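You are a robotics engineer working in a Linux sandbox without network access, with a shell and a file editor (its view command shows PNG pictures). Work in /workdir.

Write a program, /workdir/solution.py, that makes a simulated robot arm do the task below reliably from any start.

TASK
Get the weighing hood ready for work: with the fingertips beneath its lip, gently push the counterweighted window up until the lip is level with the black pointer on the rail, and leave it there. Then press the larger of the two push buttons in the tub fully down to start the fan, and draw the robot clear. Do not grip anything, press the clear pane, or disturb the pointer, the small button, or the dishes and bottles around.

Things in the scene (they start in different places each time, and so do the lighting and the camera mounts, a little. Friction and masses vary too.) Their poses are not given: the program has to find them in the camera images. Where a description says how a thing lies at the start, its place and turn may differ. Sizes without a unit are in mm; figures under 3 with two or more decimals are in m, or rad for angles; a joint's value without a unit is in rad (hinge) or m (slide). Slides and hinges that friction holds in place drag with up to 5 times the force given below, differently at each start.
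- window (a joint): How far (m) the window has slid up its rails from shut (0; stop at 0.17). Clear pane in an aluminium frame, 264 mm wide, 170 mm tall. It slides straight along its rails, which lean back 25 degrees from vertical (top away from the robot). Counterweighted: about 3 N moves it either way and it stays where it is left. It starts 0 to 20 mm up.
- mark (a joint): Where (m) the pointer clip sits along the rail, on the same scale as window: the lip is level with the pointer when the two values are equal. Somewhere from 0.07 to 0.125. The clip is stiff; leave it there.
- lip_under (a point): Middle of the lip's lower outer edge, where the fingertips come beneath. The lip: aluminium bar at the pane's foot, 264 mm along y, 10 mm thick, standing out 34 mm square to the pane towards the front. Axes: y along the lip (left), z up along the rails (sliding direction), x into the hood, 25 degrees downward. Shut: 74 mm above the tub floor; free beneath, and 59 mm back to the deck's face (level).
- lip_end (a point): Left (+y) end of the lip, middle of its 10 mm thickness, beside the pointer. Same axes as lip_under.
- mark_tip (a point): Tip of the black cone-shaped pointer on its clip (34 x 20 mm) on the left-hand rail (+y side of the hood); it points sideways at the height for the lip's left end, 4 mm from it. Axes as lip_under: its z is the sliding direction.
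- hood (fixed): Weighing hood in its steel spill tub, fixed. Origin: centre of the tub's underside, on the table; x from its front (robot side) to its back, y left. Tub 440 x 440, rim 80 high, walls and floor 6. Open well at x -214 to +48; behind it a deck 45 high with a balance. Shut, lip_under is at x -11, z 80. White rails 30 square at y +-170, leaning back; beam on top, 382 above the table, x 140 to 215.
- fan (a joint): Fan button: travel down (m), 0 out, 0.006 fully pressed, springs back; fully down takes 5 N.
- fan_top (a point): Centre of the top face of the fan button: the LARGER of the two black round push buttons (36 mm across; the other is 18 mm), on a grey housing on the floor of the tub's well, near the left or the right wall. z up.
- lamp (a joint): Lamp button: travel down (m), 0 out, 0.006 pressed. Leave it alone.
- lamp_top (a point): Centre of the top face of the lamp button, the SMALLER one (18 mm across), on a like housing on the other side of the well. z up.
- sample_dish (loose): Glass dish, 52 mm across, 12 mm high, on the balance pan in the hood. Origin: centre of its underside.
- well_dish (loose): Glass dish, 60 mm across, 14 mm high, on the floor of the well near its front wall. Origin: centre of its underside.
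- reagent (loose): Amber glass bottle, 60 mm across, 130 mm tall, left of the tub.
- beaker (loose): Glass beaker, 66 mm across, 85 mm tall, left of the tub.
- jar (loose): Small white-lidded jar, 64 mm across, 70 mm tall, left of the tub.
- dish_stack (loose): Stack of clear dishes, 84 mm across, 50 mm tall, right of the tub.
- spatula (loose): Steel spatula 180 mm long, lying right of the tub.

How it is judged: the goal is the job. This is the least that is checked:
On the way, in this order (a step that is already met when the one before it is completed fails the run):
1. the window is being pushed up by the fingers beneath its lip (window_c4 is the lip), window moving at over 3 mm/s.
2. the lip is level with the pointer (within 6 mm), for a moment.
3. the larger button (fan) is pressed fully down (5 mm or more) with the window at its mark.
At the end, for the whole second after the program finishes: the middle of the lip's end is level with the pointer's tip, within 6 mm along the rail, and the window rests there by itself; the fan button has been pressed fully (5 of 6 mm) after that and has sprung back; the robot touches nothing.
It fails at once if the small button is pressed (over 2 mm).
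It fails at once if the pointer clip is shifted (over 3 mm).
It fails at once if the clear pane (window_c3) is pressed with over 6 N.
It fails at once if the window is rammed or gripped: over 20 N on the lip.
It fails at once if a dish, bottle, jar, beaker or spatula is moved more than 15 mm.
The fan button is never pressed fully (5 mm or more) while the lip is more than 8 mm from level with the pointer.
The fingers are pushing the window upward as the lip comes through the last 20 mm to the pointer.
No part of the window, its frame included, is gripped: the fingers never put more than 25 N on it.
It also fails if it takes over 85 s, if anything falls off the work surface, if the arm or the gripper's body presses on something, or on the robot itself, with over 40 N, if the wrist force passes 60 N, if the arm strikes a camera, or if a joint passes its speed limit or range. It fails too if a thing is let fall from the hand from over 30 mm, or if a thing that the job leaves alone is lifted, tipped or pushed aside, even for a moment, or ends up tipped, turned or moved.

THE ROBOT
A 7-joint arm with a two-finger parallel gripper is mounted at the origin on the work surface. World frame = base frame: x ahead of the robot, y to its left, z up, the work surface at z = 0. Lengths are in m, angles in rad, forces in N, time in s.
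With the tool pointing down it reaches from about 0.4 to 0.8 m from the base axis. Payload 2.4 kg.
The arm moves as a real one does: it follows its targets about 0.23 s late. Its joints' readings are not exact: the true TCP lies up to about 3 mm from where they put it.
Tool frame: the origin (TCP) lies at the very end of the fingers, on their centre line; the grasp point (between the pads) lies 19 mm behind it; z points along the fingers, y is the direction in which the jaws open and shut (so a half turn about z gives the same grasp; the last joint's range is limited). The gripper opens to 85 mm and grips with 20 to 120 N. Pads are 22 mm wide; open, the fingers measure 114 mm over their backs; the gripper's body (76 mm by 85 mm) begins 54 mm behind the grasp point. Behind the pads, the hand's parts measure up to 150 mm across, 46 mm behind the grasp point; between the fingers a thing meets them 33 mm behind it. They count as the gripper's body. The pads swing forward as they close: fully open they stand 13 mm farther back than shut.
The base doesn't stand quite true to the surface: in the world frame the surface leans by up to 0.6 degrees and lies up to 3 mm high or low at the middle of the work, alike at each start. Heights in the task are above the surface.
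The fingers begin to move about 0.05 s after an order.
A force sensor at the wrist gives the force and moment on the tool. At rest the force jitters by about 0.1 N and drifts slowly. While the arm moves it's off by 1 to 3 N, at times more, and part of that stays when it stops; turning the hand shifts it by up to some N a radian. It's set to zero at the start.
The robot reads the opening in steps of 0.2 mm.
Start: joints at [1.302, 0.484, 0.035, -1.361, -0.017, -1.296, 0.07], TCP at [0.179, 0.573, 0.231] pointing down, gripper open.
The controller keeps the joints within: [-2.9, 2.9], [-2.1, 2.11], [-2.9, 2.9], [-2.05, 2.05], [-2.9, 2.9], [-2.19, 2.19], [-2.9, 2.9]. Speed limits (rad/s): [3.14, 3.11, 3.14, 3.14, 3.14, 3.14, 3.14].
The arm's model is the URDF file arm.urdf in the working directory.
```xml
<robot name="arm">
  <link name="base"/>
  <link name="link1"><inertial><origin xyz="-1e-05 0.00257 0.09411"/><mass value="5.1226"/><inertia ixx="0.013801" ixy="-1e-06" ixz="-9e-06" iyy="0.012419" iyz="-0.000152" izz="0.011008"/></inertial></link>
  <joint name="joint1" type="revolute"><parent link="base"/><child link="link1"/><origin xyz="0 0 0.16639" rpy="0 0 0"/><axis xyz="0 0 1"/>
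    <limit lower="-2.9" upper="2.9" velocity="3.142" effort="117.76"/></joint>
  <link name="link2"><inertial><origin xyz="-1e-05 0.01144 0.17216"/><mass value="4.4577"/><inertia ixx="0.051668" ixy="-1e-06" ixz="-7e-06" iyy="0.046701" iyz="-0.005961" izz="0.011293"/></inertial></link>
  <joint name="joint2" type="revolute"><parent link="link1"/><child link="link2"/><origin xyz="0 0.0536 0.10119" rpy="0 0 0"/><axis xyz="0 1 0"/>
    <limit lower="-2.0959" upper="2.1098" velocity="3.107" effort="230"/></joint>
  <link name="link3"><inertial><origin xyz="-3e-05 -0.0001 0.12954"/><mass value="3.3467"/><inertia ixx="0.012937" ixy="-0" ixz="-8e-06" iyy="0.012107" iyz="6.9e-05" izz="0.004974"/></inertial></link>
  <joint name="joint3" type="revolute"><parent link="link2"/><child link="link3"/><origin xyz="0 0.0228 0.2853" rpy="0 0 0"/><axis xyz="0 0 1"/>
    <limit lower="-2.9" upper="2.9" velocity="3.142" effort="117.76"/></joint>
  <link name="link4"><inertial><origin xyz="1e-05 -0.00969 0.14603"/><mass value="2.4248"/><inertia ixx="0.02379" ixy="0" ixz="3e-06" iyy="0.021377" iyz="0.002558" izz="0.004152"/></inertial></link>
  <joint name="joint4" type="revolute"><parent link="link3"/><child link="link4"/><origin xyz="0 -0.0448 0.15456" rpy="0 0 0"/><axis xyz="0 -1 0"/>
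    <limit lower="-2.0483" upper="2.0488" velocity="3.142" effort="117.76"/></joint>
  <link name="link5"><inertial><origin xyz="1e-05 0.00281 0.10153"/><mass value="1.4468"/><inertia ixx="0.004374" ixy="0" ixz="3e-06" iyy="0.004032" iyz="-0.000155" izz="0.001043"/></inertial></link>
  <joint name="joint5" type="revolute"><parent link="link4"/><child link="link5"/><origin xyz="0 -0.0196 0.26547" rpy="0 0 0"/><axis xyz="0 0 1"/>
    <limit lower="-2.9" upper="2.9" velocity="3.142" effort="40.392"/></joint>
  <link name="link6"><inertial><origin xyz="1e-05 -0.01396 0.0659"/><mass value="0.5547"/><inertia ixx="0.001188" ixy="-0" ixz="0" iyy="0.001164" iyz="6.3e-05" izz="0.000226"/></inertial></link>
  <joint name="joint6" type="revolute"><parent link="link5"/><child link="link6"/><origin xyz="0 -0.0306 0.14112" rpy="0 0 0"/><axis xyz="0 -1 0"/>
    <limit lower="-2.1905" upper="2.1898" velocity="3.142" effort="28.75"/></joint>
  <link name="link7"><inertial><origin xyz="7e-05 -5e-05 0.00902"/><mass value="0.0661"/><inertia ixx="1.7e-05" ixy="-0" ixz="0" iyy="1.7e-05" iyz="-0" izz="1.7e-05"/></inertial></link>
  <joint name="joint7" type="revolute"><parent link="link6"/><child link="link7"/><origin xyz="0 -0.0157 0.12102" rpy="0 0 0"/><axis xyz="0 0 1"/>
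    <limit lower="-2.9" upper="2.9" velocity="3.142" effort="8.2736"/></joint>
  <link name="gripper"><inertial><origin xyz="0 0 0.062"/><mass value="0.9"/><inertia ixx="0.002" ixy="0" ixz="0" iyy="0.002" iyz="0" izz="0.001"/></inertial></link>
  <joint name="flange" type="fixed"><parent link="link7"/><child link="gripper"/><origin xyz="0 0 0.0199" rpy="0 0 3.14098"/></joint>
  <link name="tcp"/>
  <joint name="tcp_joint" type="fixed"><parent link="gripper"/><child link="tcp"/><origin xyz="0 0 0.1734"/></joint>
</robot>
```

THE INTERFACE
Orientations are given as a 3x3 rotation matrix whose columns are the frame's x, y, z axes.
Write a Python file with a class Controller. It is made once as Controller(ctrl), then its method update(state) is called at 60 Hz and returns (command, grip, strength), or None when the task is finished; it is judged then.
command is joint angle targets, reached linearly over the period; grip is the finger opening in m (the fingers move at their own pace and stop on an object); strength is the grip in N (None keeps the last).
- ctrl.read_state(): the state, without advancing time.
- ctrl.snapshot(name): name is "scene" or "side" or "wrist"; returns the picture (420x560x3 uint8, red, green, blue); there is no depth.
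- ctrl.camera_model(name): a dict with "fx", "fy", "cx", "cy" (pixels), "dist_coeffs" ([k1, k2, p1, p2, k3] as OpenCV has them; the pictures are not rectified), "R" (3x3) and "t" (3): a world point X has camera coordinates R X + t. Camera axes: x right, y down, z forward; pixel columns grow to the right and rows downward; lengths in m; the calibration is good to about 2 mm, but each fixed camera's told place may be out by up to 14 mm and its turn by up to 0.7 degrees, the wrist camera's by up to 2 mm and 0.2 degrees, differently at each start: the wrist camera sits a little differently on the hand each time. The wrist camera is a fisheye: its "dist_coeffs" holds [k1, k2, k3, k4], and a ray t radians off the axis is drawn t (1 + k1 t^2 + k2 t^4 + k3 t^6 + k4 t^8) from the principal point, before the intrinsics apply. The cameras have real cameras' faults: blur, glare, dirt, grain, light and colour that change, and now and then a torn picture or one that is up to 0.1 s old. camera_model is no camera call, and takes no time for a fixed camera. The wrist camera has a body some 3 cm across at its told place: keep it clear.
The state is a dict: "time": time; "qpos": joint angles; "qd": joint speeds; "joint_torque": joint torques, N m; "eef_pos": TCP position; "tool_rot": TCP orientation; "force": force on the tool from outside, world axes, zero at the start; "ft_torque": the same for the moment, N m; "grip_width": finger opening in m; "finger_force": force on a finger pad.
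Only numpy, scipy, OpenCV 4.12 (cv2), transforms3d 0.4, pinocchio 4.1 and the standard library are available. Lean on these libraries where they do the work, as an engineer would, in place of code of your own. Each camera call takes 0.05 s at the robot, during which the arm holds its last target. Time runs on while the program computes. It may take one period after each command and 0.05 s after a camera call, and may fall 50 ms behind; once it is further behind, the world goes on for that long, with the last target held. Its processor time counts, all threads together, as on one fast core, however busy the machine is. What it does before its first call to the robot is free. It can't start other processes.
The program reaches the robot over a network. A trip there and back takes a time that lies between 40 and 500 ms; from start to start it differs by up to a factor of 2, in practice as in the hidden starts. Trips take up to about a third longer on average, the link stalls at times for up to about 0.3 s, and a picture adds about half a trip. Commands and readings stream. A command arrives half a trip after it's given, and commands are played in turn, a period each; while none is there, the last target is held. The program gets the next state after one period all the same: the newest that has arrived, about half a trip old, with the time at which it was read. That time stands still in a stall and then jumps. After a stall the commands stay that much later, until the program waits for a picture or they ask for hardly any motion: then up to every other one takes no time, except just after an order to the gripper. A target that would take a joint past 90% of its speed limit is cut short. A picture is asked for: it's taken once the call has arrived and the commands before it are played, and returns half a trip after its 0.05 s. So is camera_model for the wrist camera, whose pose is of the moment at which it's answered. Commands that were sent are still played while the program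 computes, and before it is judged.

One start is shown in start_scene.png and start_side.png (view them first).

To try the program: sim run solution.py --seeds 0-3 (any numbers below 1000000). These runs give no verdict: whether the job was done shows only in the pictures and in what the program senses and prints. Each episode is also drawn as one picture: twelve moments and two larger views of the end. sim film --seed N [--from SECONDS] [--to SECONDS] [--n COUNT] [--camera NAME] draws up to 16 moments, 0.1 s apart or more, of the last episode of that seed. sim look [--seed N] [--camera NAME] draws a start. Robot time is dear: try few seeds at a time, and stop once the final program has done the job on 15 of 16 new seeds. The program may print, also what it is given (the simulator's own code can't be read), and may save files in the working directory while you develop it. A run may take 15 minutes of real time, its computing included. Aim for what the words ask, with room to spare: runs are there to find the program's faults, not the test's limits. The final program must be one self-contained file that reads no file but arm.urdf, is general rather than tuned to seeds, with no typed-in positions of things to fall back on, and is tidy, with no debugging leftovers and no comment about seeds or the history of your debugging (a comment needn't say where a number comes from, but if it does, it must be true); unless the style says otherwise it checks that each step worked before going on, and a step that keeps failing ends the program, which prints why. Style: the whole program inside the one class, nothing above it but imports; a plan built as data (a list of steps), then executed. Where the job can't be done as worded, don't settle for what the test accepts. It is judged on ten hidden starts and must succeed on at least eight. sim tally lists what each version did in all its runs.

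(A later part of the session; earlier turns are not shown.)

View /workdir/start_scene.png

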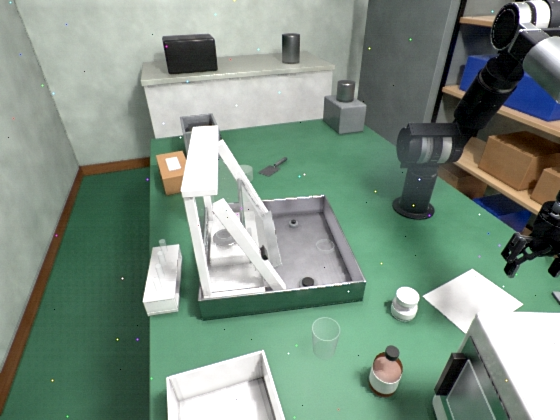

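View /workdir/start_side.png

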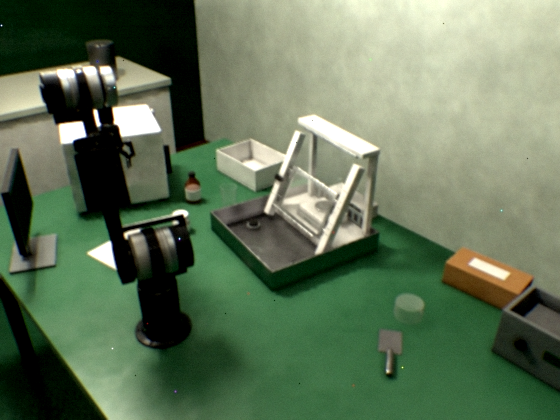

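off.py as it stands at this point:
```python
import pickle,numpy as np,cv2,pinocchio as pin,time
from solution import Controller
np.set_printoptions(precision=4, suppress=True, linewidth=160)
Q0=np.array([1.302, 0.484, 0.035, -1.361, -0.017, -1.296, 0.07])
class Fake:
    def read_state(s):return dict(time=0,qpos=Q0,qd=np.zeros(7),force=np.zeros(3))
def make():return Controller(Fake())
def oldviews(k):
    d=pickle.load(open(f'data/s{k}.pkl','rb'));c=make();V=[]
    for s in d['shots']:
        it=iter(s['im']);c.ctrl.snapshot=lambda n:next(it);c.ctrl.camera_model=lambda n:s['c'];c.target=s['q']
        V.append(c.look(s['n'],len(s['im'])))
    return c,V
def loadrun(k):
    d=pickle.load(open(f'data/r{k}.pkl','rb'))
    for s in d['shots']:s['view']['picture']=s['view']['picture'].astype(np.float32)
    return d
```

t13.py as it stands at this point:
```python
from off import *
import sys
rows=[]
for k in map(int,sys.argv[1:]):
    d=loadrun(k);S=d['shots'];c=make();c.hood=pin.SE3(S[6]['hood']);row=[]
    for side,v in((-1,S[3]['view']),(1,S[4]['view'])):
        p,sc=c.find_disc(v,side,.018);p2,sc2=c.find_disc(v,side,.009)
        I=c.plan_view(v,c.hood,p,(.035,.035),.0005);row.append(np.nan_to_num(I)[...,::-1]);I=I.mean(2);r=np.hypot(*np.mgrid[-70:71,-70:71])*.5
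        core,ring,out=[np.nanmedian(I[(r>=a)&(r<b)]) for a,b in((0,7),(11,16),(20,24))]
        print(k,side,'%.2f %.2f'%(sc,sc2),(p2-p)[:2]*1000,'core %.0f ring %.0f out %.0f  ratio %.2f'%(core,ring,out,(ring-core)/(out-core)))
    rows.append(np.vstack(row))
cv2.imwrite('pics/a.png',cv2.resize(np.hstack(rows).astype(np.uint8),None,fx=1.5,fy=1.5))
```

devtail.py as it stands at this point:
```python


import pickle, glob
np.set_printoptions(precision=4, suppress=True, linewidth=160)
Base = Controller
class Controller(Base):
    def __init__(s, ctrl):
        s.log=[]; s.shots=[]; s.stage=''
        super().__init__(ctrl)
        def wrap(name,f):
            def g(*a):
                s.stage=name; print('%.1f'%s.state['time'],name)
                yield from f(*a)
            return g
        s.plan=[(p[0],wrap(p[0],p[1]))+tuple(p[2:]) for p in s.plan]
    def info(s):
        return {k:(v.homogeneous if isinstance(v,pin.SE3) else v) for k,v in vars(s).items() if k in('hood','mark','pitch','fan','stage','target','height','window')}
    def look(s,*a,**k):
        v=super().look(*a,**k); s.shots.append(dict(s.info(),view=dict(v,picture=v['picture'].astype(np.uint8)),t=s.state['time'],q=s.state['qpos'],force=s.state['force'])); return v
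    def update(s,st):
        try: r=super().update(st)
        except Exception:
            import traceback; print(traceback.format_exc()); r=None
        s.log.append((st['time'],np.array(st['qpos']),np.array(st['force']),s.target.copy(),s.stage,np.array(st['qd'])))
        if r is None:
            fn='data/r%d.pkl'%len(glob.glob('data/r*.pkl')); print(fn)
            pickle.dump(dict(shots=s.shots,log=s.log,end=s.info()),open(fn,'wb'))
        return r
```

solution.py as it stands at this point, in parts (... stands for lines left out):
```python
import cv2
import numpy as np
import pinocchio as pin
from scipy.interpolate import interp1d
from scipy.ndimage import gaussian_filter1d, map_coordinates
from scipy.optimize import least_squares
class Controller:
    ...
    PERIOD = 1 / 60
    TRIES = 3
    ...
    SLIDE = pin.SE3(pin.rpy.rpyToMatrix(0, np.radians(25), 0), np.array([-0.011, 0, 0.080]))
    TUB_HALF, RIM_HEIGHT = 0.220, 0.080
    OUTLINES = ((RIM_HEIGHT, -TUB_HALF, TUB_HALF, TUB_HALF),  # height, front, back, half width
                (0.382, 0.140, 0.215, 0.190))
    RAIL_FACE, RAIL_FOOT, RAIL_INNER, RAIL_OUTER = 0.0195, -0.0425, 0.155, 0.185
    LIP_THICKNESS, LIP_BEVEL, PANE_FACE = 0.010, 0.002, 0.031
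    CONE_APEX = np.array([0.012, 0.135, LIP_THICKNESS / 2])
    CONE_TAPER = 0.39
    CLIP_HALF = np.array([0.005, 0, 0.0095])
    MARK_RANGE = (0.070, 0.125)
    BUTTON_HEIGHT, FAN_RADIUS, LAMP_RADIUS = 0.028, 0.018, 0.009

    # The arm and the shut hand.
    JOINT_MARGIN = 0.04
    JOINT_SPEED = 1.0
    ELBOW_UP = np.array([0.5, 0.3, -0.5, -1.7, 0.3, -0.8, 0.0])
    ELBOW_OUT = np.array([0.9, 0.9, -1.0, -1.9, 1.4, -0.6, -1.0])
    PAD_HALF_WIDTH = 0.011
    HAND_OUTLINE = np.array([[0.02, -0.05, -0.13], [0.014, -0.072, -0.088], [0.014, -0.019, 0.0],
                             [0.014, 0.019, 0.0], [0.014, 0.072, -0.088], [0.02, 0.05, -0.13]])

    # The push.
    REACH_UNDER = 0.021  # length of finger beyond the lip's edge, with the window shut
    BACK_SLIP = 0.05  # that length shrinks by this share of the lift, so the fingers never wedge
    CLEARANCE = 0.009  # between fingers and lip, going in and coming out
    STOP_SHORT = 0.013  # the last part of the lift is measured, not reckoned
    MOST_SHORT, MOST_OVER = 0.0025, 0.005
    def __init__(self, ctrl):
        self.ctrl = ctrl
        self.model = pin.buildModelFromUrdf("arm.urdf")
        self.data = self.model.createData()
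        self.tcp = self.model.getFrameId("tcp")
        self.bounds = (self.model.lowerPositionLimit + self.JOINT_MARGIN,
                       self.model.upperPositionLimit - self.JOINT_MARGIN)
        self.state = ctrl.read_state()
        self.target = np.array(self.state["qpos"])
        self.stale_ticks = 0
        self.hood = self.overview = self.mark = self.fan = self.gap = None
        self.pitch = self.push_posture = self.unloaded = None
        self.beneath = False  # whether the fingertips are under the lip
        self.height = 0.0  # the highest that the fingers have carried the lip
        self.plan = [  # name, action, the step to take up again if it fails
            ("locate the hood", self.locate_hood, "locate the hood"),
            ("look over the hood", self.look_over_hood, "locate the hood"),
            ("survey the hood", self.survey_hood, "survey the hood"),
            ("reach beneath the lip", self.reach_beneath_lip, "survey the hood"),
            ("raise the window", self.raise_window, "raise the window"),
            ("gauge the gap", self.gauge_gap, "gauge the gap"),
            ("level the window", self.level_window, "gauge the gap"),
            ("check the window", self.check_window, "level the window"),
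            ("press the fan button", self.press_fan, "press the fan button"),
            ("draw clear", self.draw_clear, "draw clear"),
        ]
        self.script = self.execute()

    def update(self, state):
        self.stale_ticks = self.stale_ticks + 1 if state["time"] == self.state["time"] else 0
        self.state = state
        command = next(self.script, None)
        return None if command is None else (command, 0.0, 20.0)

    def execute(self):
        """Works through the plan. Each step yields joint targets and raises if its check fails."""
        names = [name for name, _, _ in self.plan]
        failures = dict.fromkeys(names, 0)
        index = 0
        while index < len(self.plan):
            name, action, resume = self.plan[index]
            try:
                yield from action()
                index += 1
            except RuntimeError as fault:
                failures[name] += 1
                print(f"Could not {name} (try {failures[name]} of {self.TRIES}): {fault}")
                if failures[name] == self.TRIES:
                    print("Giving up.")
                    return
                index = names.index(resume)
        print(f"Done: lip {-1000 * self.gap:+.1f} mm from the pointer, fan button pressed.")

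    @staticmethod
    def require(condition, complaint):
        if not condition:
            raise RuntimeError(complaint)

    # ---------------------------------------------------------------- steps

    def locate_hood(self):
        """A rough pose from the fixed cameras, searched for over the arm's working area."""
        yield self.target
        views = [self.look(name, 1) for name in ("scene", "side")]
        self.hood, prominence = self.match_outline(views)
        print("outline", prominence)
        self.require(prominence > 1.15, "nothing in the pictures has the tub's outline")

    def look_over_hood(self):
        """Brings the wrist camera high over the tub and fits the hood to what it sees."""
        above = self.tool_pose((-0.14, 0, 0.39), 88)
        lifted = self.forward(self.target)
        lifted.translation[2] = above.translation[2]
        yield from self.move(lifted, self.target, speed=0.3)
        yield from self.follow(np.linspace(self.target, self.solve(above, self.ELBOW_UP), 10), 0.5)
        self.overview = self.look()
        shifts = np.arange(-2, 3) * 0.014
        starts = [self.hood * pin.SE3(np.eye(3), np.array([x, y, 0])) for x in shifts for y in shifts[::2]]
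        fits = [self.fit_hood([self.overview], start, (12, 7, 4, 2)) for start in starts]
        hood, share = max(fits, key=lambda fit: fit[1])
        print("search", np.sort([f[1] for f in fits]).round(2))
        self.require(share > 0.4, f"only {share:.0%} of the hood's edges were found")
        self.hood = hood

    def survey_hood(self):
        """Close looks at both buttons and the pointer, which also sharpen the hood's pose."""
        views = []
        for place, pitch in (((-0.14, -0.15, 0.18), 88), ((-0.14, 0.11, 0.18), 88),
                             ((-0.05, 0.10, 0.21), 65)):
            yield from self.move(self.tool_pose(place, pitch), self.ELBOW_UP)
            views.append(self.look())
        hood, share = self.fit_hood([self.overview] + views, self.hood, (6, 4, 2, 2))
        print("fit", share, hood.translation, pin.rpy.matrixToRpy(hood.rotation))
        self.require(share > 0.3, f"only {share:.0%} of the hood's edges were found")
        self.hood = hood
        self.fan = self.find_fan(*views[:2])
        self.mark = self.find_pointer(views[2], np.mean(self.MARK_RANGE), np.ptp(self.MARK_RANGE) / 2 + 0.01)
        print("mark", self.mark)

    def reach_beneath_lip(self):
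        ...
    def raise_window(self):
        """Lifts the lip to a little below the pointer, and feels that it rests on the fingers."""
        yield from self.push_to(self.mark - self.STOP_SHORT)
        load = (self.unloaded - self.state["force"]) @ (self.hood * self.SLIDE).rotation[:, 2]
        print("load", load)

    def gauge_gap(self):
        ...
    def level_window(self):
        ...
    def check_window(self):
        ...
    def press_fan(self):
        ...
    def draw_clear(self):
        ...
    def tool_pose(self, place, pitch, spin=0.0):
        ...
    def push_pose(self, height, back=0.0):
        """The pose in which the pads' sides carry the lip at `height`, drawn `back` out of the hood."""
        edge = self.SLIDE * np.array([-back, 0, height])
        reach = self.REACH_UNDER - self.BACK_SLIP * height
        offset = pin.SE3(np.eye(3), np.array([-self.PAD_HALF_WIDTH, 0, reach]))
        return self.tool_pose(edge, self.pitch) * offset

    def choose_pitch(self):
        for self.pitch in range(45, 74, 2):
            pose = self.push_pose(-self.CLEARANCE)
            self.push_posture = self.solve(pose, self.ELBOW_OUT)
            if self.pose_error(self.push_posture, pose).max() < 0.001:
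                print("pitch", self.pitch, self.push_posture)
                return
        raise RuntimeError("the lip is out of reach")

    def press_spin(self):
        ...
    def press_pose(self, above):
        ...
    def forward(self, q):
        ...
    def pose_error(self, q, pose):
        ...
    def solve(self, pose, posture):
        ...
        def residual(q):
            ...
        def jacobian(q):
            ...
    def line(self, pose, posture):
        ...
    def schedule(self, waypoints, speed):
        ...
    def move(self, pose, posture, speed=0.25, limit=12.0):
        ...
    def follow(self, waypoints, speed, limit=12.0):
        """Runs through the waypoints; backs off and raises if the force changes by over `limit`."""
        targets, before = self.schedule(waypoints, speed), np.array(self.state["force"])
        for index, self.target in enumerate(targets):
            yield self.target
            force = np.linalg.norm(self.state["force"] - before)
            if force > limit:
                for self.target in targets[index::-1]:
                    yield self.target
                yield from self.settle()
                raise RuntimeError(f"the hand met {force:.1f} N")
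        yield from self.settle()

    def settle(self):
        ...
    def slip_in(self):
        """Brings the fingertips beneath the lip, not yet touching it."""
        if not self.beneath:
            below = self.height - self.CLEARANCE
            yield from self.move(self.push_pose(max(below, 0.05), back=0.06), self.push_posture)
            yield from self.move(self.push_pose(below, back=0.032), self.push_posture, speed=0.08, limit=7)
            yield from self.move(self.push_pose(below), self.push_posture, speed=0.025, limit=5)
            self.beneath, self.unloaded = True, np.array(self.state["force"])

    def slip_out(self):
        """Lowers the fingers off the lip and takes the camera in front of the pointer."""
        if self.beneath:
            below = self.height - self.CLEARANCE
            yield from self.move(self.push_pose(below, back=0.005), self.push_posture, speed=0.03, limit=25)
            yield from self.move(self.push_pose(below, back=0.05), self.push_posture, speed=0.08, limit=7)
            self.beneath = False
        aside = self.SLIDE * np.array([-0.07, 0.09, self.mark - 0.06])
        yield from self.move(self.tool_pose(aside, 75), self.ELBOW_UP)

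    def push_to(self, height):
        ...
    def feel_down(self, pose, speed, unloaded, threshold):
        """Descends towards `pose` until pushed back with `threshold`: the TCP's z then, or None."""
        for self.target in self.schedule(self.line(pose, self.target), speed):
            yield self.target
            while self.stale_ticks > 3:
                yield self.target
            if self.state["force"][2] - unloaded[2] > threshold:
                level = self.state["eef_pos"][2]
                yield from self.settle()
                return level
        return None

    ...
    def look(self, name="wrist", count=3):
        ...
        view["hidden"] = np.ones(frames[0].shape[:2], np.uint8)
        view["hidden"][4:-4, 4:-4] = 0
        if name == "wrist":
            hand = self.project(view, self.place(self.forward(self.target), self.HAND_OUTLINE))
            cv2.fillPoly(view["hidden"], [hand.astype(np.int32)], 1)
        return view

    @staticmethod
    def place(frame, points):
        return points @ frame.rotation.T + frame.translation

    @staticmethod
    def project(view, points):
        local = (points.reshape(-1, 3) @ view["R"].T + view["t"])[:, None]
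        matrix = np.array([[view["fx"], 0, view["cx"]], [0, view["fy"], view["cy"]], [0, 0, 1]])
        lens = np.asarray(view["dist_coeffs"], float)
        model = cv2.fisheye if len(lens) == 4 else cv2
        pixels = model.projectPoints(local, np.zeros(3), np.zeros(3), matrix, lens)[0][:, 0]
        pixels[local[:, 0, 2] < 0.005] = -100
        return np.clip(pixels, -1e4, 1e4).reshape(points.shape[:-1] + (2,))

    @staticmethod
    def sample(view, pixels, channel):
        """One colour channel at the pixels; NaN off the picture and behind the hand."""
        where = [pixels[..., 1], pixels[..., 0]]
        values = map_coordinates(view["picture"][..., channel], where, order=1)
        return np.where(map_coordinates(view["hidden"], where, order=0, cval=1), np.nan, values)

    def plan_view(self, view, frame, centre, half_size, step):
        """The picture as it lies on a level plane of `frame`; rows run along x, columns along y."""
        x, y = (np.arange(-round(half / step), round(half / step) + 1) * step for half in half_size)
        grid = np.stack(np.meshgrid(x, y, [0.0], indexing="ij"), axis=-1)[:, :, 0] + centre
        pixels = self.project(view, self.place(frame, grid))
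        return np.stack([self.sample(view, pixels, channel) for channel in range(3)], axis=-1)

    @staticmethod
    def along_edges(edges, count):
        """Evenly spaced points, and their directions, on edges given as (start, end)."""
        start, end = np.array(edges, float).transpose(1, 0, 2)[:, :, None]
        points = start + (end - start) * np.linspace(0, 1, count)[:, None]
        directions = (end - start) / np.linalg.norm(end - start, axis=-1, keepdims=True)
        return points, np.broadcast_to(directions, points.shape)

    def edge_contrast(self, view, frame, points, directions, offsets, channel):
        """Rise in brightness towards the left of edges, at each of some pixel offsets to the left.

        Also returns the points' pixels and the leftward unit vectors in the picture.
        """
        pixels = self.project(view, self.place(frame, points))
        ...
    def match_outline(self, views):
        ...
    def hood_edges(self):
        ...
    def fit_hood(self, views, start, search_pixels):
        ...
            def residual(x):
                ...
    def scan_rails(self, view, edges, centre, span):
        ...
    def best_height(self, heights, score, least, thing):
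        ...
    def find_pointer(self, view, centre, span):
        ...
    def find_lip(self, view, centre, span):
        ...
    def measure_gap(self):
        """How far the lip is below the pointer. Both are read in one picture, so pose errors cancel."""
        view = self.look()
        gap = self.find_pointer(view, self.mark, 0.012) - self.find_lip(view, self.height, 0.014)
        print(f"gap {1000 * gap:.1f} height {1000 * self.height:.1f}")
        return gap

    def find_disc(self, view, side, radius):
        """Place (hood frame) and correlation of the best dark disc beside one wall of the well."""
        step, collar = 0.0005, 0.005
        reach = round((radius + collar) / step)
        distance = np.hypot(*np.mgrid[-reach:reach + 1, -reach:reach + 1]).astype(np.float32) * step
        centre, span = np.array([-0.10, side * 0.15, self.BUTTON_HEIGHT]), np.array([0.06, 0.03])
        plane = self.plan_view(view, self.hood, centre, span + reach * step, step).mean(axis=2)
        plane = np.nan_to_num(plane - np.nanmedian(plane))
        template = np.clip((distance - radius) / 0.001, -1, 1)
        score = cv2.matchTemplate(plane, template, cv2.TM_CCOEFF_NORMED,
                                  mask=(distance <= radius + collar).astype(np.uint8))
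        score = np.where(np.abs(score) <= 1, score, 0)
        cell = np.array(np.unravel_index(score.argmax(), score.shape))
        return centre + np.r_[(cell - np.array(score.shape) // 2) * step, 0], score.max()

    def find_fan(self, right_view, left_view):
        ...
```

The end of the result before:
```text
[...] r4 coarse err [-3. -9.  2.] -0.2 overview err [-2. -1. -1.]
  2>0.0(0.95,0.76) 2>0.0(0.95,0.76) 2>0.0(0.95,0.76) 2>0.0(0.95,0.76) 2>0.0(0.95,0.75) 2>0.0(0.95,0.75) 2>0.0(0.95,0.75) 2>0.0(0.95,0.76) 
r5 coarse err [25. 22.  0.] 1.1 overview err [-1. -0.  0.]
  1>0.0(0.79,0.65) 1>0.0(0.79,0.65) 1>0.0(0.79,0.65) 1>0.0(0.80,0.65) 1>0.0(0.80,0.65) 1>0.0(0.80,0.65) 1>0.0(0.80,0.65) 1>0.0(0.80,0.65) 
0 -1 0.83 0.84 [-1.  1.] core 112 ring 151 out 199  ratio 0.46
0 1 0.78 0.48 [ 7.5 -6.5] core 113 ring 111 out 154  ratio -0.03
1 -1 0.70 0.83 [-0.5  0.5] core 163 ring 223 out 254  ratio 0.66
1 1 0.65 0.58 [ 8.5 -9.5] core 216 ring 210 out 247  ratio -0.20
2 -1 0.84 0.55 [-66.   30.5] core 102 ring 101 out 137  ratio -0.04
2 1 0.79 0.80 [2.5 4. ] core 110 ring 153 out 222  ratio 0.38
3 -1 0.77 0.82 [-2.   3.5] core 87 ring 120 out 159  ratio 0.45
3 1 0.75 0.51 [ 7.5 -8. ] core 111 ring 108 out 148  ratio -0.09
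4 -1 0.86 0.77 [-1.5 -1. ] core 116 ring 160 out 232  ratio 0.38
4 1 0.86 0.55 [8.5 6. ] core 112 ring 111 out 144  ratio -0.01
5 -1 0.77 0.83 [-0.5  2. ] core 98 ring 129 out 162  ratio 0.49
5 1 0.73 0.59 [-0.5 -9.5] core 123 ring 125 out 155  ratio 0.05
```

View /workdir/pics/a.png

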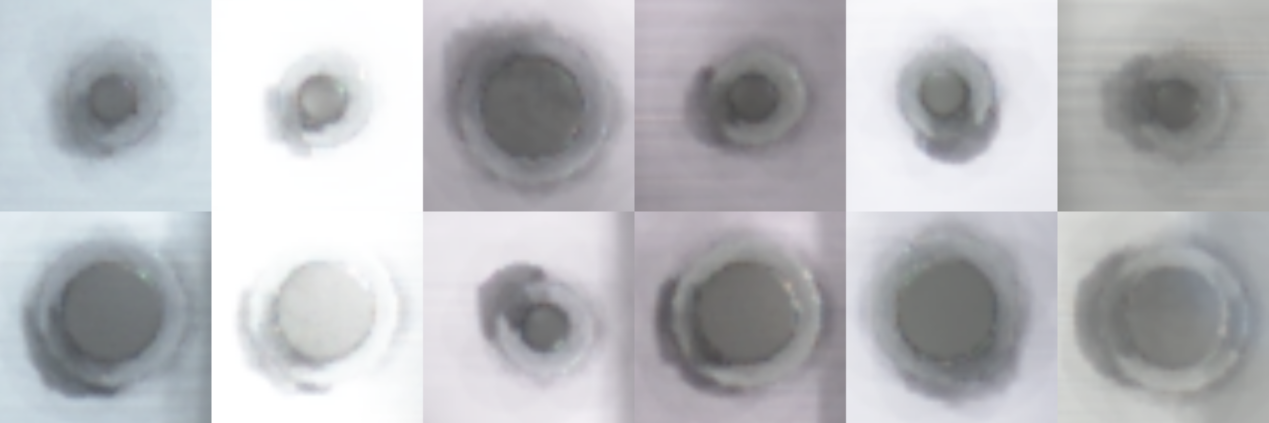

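```bash
cd /workdir && python3 - <<'E'
import re
s=open('solution.py').read()
# drop development prints
s=re.sub(r'\n *print\((?:"outline"|"search"|"fit"|"mark"|"load"|"press"|"pitch"|"buttons"|f"   \{thing|f"gap ).*','',s)
s=s.replace('''        """Lifts the lip to a little below the pointer, and feels that it rests on the fingers."""
        yield from self.push_to(self.mark - self.STOP_SHORT)
        load = (self.unloaded - self.state["force"]) @ (self.hood * self.SLIDE).rotation[:, 2]
''','''        """Lifts the lip to a little below the pointer; the next step sees whether it got there."""
        yield from self.push_to(self.mark - self.STOP_SHORT)
''')
s=s.replace('self.beneath, self.unloaded = True, np.array(self.state["force"])','self.beneath = True')
s=s.replace("self.pitch = self.push_posture = self.unloaded = None","self.pitch = self.push_posture = None")
s=s.replace('''        gap = self.find_pointer(view, self.mark, 0.012) - self.find_lip(view, self.height, 0.014)
        return gap''','''        return self.find_pointer(view, self.mark, 0.012) - self.find_lip(view, self.height, 0.014)''')
# retries look from elsewhere
s=s.replace("        self.plan = [  #","        self.setbacks = 0  # failures so far; close looks are taken from a new place after each\n        self.plan = [  #")
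s=s.replace("                failures[name] += 1\n","                failures[name] += 1\n                self.setbacks += 1\n")
s=s.replace('''        views = []
        for place, pitch in (((-0.14, -0.15, 0.18), 88), ((-0.14, 0.11, 0.18), 88),
                             ((-0.05, 0.10, 0.21), 65)):
''','''        inward, views = 0.04 * (self.setbacks % 3), []
        for place, pitch in (((-0.14, -0.15 + inward, 0.18), 88), ((-0.14, 0.11 - inward, 0.18), 88),
                             ((-0.05, 0.10 - inward, 0.21), 65)):
''')
s=s.replace("np.array([-0.07, 0.09, self.mark - 0.06])","np.array([-0.07, 0.09 - 0.03 * (self.setbacks % 3), self.mark - 0.06])")
s=s.replace('''        """The pose in which the pads' sides carry the lip at `height`, drawn `back` out of the hood."""''',
'''        """The pose in which the pads' sides carry the lip at `height`, drawn `back` out of the hood.

        Drawn back, the hand steepens, so that the wrist comes no nearer to the arm's base.
        """''')
s=s.replace("return self.tool_pose(edge, self.pitch) * offset","return self.tool_pose(edge, self.pitch + 200 * back) * offset")
s=s.replace('''        for self.pitch in range(45, 74, 2):
''','''        """Takes the flattest pitch at which the arm can get beneath the shut lip."""
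        for pitch in range(45, 74, 2):
            self.pitch = pitch
''')
s=s.replace('''        for index, self.target in enumerate(targets):
            yield self.target
''','''        for index, target in enumerate(targets):
            yield target
''')
s=s.replace('''                for self.target in targets[index::-1]:
                    yield self.target
''','''                yield from targets[index::-1]
''')
s=s.replace('''        for self.target in self.schedule(self.line(pose, self.target), speed):
            yield self.target
            while self.stale_ticks > 3:
                yield self.target
''','''        for target in self.schedule(self.line(pose, self.target), speed):
            yield target
            while self.stale_ticks > 3:  # the link has stalled: go no deeper unfelt
                yield target
''')
s=s.replace('''        command = next(self.script, None)
        return None if command is None else (command, 0.0, 20.0)''','''        target = next(self.script, None)
        if target is None:
            return None
        self.target = target
        return target, 0.0, self.GRIP_STRENGTH''')
s=s.replace("    PAD_HALF_WIDTH = 0.011\n","    GRIP_STRENGTH = 20.0\n    PAD_HALF_WIDTH = 0.011\n")
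a=s.index("    def find_disc")
s=s[:a]+'''    @staticmethod
    def match_disc(plane, radius):
        """Centre cell and correlation of the best dark disc of a radius (in cells) on a lighter collar."""
        reach = round(radius) + 10
        distance = np.hypot(*np.mgrid[-reach:reach + 1, -reach:reach + 1]).astype(np.float32)
        chequer = 3 * (-1) ** np.indices(plane.shape).sum(axis=0)  # keeps blank areas from correlating
        score = cv2.matchTemplate((plane + chequer).astype(np.float32), np.clip((distance - radius) / 2, -1, 1),
                                  cv2.TM_CCOEFF_NORMED, mask=(distance <= reach).astype(np.uint8))
        return np.array(np.unravel_index(score.argmax(), score.shape)) + reach, score.max()

    def find_button(self, view, side):
        """The top (hood frame) of the button beside one wall, and the evidence that it is the small one.

        A fan-sized disc finds either, since the small button's housing is that size. The small
        one also matches a small disc, and is darker in the middle than towards that disc's rim.
        """
        step = 0.0005
        centre = np.array([-0.10, side * 0.15, self.BUTTON_HEIGHT])
        plane = self.plan_view(view, self.hood, centre, (0.085, 0.053), step).mean(axis=2)
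        plane = np.nan_to_num(plane - np.nanmedian(plane))
        cell, large_match = self.match_disc(plane, self.FAN_RADIUS / step)
        self.require(large_match > 0.45, "a button does not show clearly")
        _, small_match = self.match_disc(plane, self.LAMP_RADIUS / step)
        distance = np.linalg.norm(np.indices(plane.shape) - cell[:, None, None], axis=0) * step
        bounds = np.array([0, self.LAMP_RADIUS, self.FAN_RADIUS, self.FAN_RADIUS + 0.008])
        core, ring, collar = (np.median(plane[(distance > inner + 0.002) & (distance < outer - 0.002)])
                              for inner, outer in zip(bounds, bounds[1:]))
        top = centre + np.r_[(cell - np.array(plane.shape) // 2) * step, 0]
        return top, small_match + (ring - core) / (abs(collar - core) + 10)

    def find_fan(self, right_view, left_view):
        """The top of the larger button, in the hood frame."""
        buttons = [self.find_button(right_view, -1), self.find_button(left_view, 1)]
        (fan, least), (_, most) = sorted(buttons, key=lambda button: button[1])
        self.require(most - least > 0.2, "the buttons cannot be told apart")
        return fan
'''
open('solution.py','w').write(s)
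d=open('devtail.py').read()
d=d.replace("    def update(s,st):",'''    def match_outline(s,*a):
        r=super().match_outline(*a);print('  outline %.2f'%r[1]);return r
    def fit_hood(s,v,*a):
        r=super().fit_hood(v,*a)
        if len(v)>1:print('  fit %.2f'%r[1],r[0].translation,pin.rpy.matrixToRpy(r[0].rotation))
        return r
    def find_button(s,*a):
        r=super().find_button(*a);print('  button',r[0],'%.2f'%r[1]);return r
    def best_height(s,h,score,least,thing):
        g=gaussian_filter1d(score,3);p=g.argmax();print('  %s %.1f score %.2f next %.2f'%(thing,1000*h[p],g[p],g[abs(h-h[p])>.004].max()));return super().best_height(h,score,least,thing)
    def feel_down(s,*a):
        r=yield from super().feel_down(*a);print('  felt at',r and round(r*1000,1));return r
    def choose_pitch(s):
        super().choose_pitch();print('  pitch',s.pitch)
    def update(s,st):''')
open('devtail.py','w').write(d)
E
cat > t13.py <<'E'
from off import *
import sys
for k in map(int,sys.argv[1:]):
    d=loadrun(k);S=d['shots'];c=make();c.hood=pin.SE3(S[6]['hood'])
    print(k,[(c.find_button(v,side)[0],round(float(c.find_button(v,side)[1]),2)) for side,v in((-1,S[3]['view']),(1,S[4]['view']))])
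    # oblique views
    print('   far',[(c.find_button(v,side)[0],round(float(c.find_button(v,side)[1]),2)) for side,v in((-1,S[2]['view']),(1,S[2]['view']))])
E
python3 t13.py 0 1 2 3 4 5
cat > dry.py <<'E'
from off import *
import itertools,io,contextlib
def job(a):
    x,y,yaw,side,m=a
    c=make();H=pin.SE3(pin.rpy.rpyToMatrix(0,0,yaw),np.array([x,y,0.]));S=H*c.SLIDE
    c.look=lambda *a:None;c.fit_hood=lambda *a:(H,1);c.match_outline=lambda *a:(H,2);c.find_pointer=lambda *a:m;c.find_fan=lambda *a:np.array([-.085,side*.15,.028])
    gaps=iter([.016,.004,0]);c.measure_gap=lambda:next(gaps)
    n=0;q=Q0;mx=0;acc=0;v0=0;el=[];lim=9;dev=0;tilt=0;buf=io.StringIO();F=np.zeros(3)
    with contextlib.redirect_stdout(buf):
      while (r:=c.update(dict(time=n/60,qpos=c.target,qd=np.zeros(7),force=F,eef_pos=c.forward(c.target).translation))):
        n+=1;v=(r[0]-q)*60;mx=max(mx,abs(v).max());acc=max(acc,abs(v-v0).max()*60);v0=v;q=r[0];T=c.forward(q);el.append(c.data.oMi[4].translation.copy());lim=min(lim,(c.model.upperPositionLimit-abs(q)).min())
        p=H.actInv(T.translation);z=.028-p[2];F=np.array([0,0,0 if z<0 else 1.2+z*630+max(0,z-.006)*9000])
        if z>0:tilt=max(tilt,np.degrees(np.arccos(min(1,-T.rotation[2,2]))));dev=max(dev,np.linalg.norm(p[:2]-c.fan[:2]))
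    el=np.array(el)
    return f'{a} pitch {c.pitch} t {n/60:.0f} v {mx:.2f} a {acc:.0f} lim {lim:.3f} elbow zmin {el[:,2].min():.2f} ymax {el[:,1].max():.2f} xmin {el[:,0].min():.2f} tilt {tilt:.1f} dev {dev*1000:.1f} '+buf.getvalue().strip().split('\n')[-1][:30]
from multiprocessing import Pool
J=[(x,y,yaw,s,m) for x in(.49,.55,.65) for y in(-.13,0,.13) for yaw,s,m in((-.28,1,.07),(-.28,-1,.125),(0,1,.125),(.28,1,.07),(.28,-1,.1))]
with Pool(4) as p:print('\n'.join(p.map(job,J)))
E
OMP_NUM_THREADS=1 python3 dry.py
```

```text
0 [(array([-0.0775, -0.1545,  0.028 ]), 1.25), (array([-0.078 ,  0.1475,  0.028 ]), 0.43)]
   far [(array([-0.0815, -0.149 ,  0.028 ]), 1.32), (array([-0.079,  0.147,  0.028]), 0.45)]
1 [(array([-0.077 , -0.1615,  0.028 ]), 1.42), (array([-0.083,  0.152,  0.028]), 0.42)]
   far [(array([-0.0805, -0.1555,  0.028 ]), 1.56), (array([-0.0795,  0.1445,  0.028 ]), 0.65)]
2 [(array([-0.089, -0.153,  0.028]), 0.49), (array([-0.092,  0.141,  0.028]), 1.14)]
   far [(array([-0.0915, -0.1515,  0.028 ]), 0.48), (array([-0.0915,  0.14  ,  0.028 ]), 1.23)]
3 [(array([-0.0795, -0.161 ,  0.028 ]), 1.2), (array([-0.0895,  0.142 ,  0.028 ]), 0.43)]
   far [(array([-0.082, -0.154,  0.028]), 1.23), (array([-0.0855,  0.132 ,  0.028 ]), 0.66)]
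4 [(array([-0.0725, -0.15  ,  0.028 ]), 1.12), (array([-0.0785,  0.149 ,  0.028 ]), 0.51)]
   far [(array([-0.076 , -0.1475,  0.028 ]), 1.08), (array([-0.08  ,  0.1465,  0.028 ]), 0.43)]
5 [(array([-0.084, -0.162,  0.028]), 1.24), (array([-0.0965,  0.141 ,  0.028 ]), 0.55)]
   far [(array([-0.0855, -0.1545,  0.028 ]), 1.27), (array([-0.097,  0.13 ,  0.028]), 0.75)]
(0.49, -0.13, -0.28, 1, 0.07) pitch 65 t 43 v 1.00 a 5 lim 0.041 elbow zmin 0.58 ymax 0.25 xmin -0.05 tilt 0.0 dev 0.0 Done: lip +0.0 mm from the poi
(0.49, -0.13, -0.28, -1, 0.125) pitch 65 t 47 v 1.00 a 6 lim 0.041 elbow zmin 0.58 ymax 0.25 xmin -0.05 tilt 0.0 dev 0.0 Done: lip +0.0 mm from the poi
(0.49, -0.13, 0, 1, 0.125) pitch 63 t 47 v 1.00 a 7 lim 0.041 elbow zmin 0.57 ymax 0.24 xmin -0.07 tilt 0.0 dev 0.0 Done: lip +0.0 mm from the poi
(0.49, -0.13, 0.28, 1, 0.07) pitch 57 t 42 v 0.99 a 6 lim 0.041 elbow zmin 0.59 ymax 0.26 xmin -0.01 tilt 0.0 dev 0.0 Done: lip +0.0 mm from the poi
(0.49, -0.13, 0.28, -1, 0.1) pitch 57 t 44 v 0.99 a 6 lim 0.041 elbow zmin 0.59 ymax 0.21 xmin -0.01 tilt 0.0 dev 0.0 Done: lip +0.0 mm from the poi
(0.49, 0, -0.28, 1, 0.07) pitch 67 t 43 v 1.00 a 49 lim 0.041 elbow zmin 0.56 ymax 0.32 xmin -0.08 tilt 0.0 dev 0.0 Done: lip +0.0 mm from the poi
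(0.49, 0, -0.28, -1, 0.125) pitch 67 t 47 v 1.00 a 49 lim 0.041 elbow zmin 0.56 ymax 0.32 xmin -0.08 tilt 0.0 dev 0.0 Done: lip +0.0 mm from the poi
(0.49, 0, 0, 1, 0.125) pitch 69 t 47 v 1.00 a 26 lim 0.041 elbow zmin 0.58 ymax 0.29 xmin -0.07 tilt 0.0 dev 0.0 Done: lip +0.0 mm from the poi
(0.49, 0, 0.28, 1, 0.07) pitch 67 t 42 v 1.00 a 6 lim 0.041 elbow zmin 0.53 ymax 0.35 xmin -0.08 tilt 0.0 dev 0.0 Done: lip +0.0 mm from the poi
(0.49, 0, 0.28, -1, 0.1) pitch 67 t 44 v 1.00 a 6 lim 0.041 elbow zmin 0.59 ymax 0.27 xmin -0.06 tilt 0.0 dev 0.0 Done: lip +0.0 mm from the poi
(0.49, 0.13, -0.28, 1, 0.07) pitch 57 t 43 v 1.00 a 38 lim 0.041 elbow zmin 0.50 ymax 0.38 xmin -0.07 tilt 0.0 dev 0.0 Done: lip +0.0 mm from the poi
(0.49, 0.13, -0.28, -1, 0.125) pitch 57 t 47 v 1.00 a 38 lim 0.041 elbow zmin 0.50 ymax 0.38 xmin -0.07 tilt 0.0 dev 0.0 Done: lip +0.0 mm from the poi
(0.49, 0.13, 0, 1, 0.125) pitch 63 t 46 v 1.00 a 12 lim 0.041 elbow zmin 0.56 ymax 0.33 xmin -0.06 tilt 0.0 dev 0.0 Done: lip +0.0 mm from the poi
(0.49, 0.13, 0.28, 1, 0.07) pitch 65 t 42 v 1.00 a 19 lim 0.041 elbow zmin 0.59 ymax 0.31 xmin -0.06 tilt 0.0 dev 0.0 Done: lip +0.0 mm from the poi
(0.49, 0.13, 0.28, -1, 0.1) pitch 65 t 45 v 1.00 a 19 lim 0.041 elbow zmin 0.59 ymax 0.31 xmin -0.06 tilt 0.0 dev 0.0 Done: lip +0.0 mm from the poi
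(0.55, -0.13, -0.28, 1, 0.07) pitch 53 t 44 v 1.00 a 5 lim 0.050 elbow zmin 0.53 ymax 0.28 xmin 0.02 tilt 0.0 dev 0.0 Done: lip +0.0 mm from the poi
(0.55, -0.13, -0.28, -1, 0.125) pitch 53 t 48 v 1.00 a 7 lim 0.050 elbow zmin 0.53 ymax 0.28 xmin 0.02 tilt 0.0 dev 0.0 Done: lip +0.0 mm from the poi
(0.55, -0.13, 0, 1, 0.125) pitch 51 t 48 v 1.00 a 7 lim 0.046 elbow zmin 0.55 ymax 0.25 xmin 0.02 tilt 0.0 dev 0.0 Done: lip +0.0 mm from the poi
(0.55, -0.13, 0.28, 1, 0.07) pitch 45 t 44 v 1.00 a 5 lim 0.043 elbow zmin 0.55 ymax 0.21 xmin 0.02 tilt 0.0 dev 0.0 Done: lip +0.0 mm from the poi
(0.55, -0.13, 0.28, -1, 0.1) pitch 45 t 46 v 1.00 a 5 lim 0.072 elbow zmin 0.55 ymax 0.21 xmin 0.02 tilt 0.0 dev 0.0 Done: lip +0.0 mm from the poi
(0.55, 0, -0.28, 1, 0.07) pitch 53 t 43 v 1.00 a 6 lim 0.042 elbow zmin 0.53 ymax 0.34 xmin -0.01 tilt 0.0 dev 0.0 Done: lip +0.0 mm from the poi
(0.55, 0, -0.28, -1, 0.125) pitch 53 t 47 v 1.00 a 7 lim 0.042 elbow zmin 0.53 ymax 0.34 xmin -0.02 tilt 0.0 dev 0.0 Done: lip +0.0 mm from the poi
(0.55, 0, 0, 1, 0.125) pitch 57 t 47 v 1.00 a 7 lim 0.054 elbow zmin 0.56 ymax 0.30 xmin -0.01 tilt 0.0 dev 0.0 Done: lip +0.0 mm from the poi
(0.55, 0, 0.28, 1, 0.07) pitch 53 t 44 v 1.00 a 6 lim 0.041 elbow zmin 0.55 ymax 0.29 xmin -0.02 tilt 0.0 dev 0.0 Done: lip +0.0 mm from the poi
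(0.55, 0, 0.28, -1, 0.1) pitch 53 t 46 v 1.00 a 7 lim 0.041 elbow zmin 0.55 ymax 0.29 xmin -0.01 tilt 0.0 dev 0.0 Done: lip +0.0 mm from the poi
(0.55, 0.13, -0.28, 1, 0.07) pitch 45 t 42 v 1.00 a 22 lim 0.085 elbow zmin 0.50 ymax 0.38 xmin -0.01 tilt 0.0 dev 0.0 Done: lip +0.0 mm from the poi
(0.55, 0.13, -0.28, -1, 0.125) pitch 45 t 47 v 1.00 a 22 lim 0.041 elbow zmin 0.50 ymax 0.38 xmin -0.02 tilt 0.0 dev 0.0 Done: lip +0.0 mm from the poi
(0.55, 0.13, 0, 1, 0.125) pitch 51 t 47 v 1.00 a 6 lim 0.049 elbow zmin 0.52 ymax 0.37 xmin -0.01 tilt 0.0 dev 0.0 Done: lip +0.0 mm from the poi
(0.55, 0.13, 0.28, 1, 0.07) pitch 53 t 44 v 1.00 a 7 lim 0.046 elbow zmin 0.55 ymax 0.34 xmin -0.02 tilt 0.0 dev 0.0 Done: lip +0.0 mm from the poi
(0.55, 0.13, 0.28, -1, 0.1) pitch 53 t 46 v 1.00 a 7 lim 0.046 elbow zmin 0.55 ymax 0.34 xmin -0.00 tilt 0.0 dev 0.0 Done: lip +0.0 mm from the poi
(0.65, -0.13, -0.28, 1, 0.07) pitch 45 t 44 v 1.00 a 5 lim 0.221 elbow zmin 0.49 ymax 0.29 xmin 0.02 tilt 0.0 dev 0.0 Done: lip +0.0 mm from the poi
(0.65, -0.13, -0.28, -1, 0.125) pitch 45 t 48 v 1.00 a 6 lim 0.221 elbow zmin 0.49 ymax 0.29 xmin 0.02 tilt 0.0 dev 0.0 Done: lip +0.0 mm from the poi
(0.65, -0.13, 0, 1, 0.125) pitch 45 t 48 v 1.00 a 6 lim 0.233 elbow zmin 0.51 ymax 0.23 xmin 0.02 tilt 0.0 dev 0.0 Done: lip +0.0 mm from the poi
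(0.65, -0.13, 0.28, 1, 0.07) pitch 45 t 44 v 1.00 a 5 lim 0.290 elbow zmin 0.53 ymax 0.21 xmin 0.02 tilt 0.0 dev 0.0 Done: lip +0.0 mm from the poi
(0.65, -0.13, 0.28, -1, 0.1) pitch 45 t 46 v 1.00 a 5 lim 0.299 elbow zmin 0.53 ymax 0.21 xmin 0.02 tilt 0.0 dev 0.0 Done: lip +0.0 mm from the poi
(0.65, 0, -0.28, 1, 0.07) pitch 45 t 44 v 1.00 a 7 lim 0.225 elbow zmin 0.48 ymax 0.35 xmin 0.02 tilt 0.0 dev 0.0 Done: lip +0.0 mm from the poi
(0.65, 0, -0.28, -1, 0.125) pitch 45 t 48 v 1.00 a 5 lim 0.225 elbow zmin 0.48 ymax 0.35 xmin 0.02 tilt 0.0 dev 0.0 Done: lip +0.0 mm from the poi
(0.65, 0, 0, 1, 0.125) pitch 45 t 48 v 1.00 a 6 lim 0.180 elbow zmin 0.50 ymax 0.32 xmin 0.02 tilt 0.0 dev 0.0 Done: lip +0.0 mm from the poi
(0.65, 0, 0.28, 1, 0.07) pitch 45 t 44 v 1.00 a 5 lim 0.215 elbow zmin 0.53 ymax 0.26 xmin 0.02 tilt 0.0 dev 0.0 Done: lip +0.0 mm from the poi
(0.65, 0, 0.28, -1, 0.1) pitch 45 t 46 v 1.00 a 5 lim 0.215 elbow zmin 0.53 ymax 0.27 xmin 0.02 tilt 0.0 dev 0.0 Done: lip +0.0 mm from the poi
(0.65, 0.13, -0.28, 1, 0.07) pitch 45 t 43 v 1.00 a 6 lim 0.324 elbow zmin 0.46 ymax 0.39 xmin 0.02 tilt 0.0 dev 0.0 Done: lip +0.0 mm from the poi
(0.65, 0.13, -0.28, -1, 0.125) pitch 45 t 47 v 1.00 a 5 lim 0.301 elbow zmin 0.46 ymax 0.39 xmin 0.02 tilt 0.0 dev 0.0 Done: lip +0.0 mm from the poi
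(0.65, 0.13, 0, 1, 0.125) pitch 45 t 48 v 1.00 a 6 lim 0.238 elbow zmin 0.48 ymax 0.37 xmin 0.02 tilt 0.0 dev 0.0 Done: lip +0.0 mm from the poi
(0.65, 0.13, 0.28, 1, 0.07) pitch 45 t 44 v 1.00 a 5 lim 0.216 elbow zmin 0.52 ymax 0.34 xmin 0.02 tilt 0.0 dev 0.0 Done: lip +0.0 mm from the poi
(0.65, 0.13, 0.28, -1, 0.1) pitch 45 t 47 v 0.99 a 6 lim 0.216 elbow zmin 0.52 ymax 0.34 xmin 0.02 tilt 0.0 dev 0.0 Done: lip +0.0 mm from the poi
```

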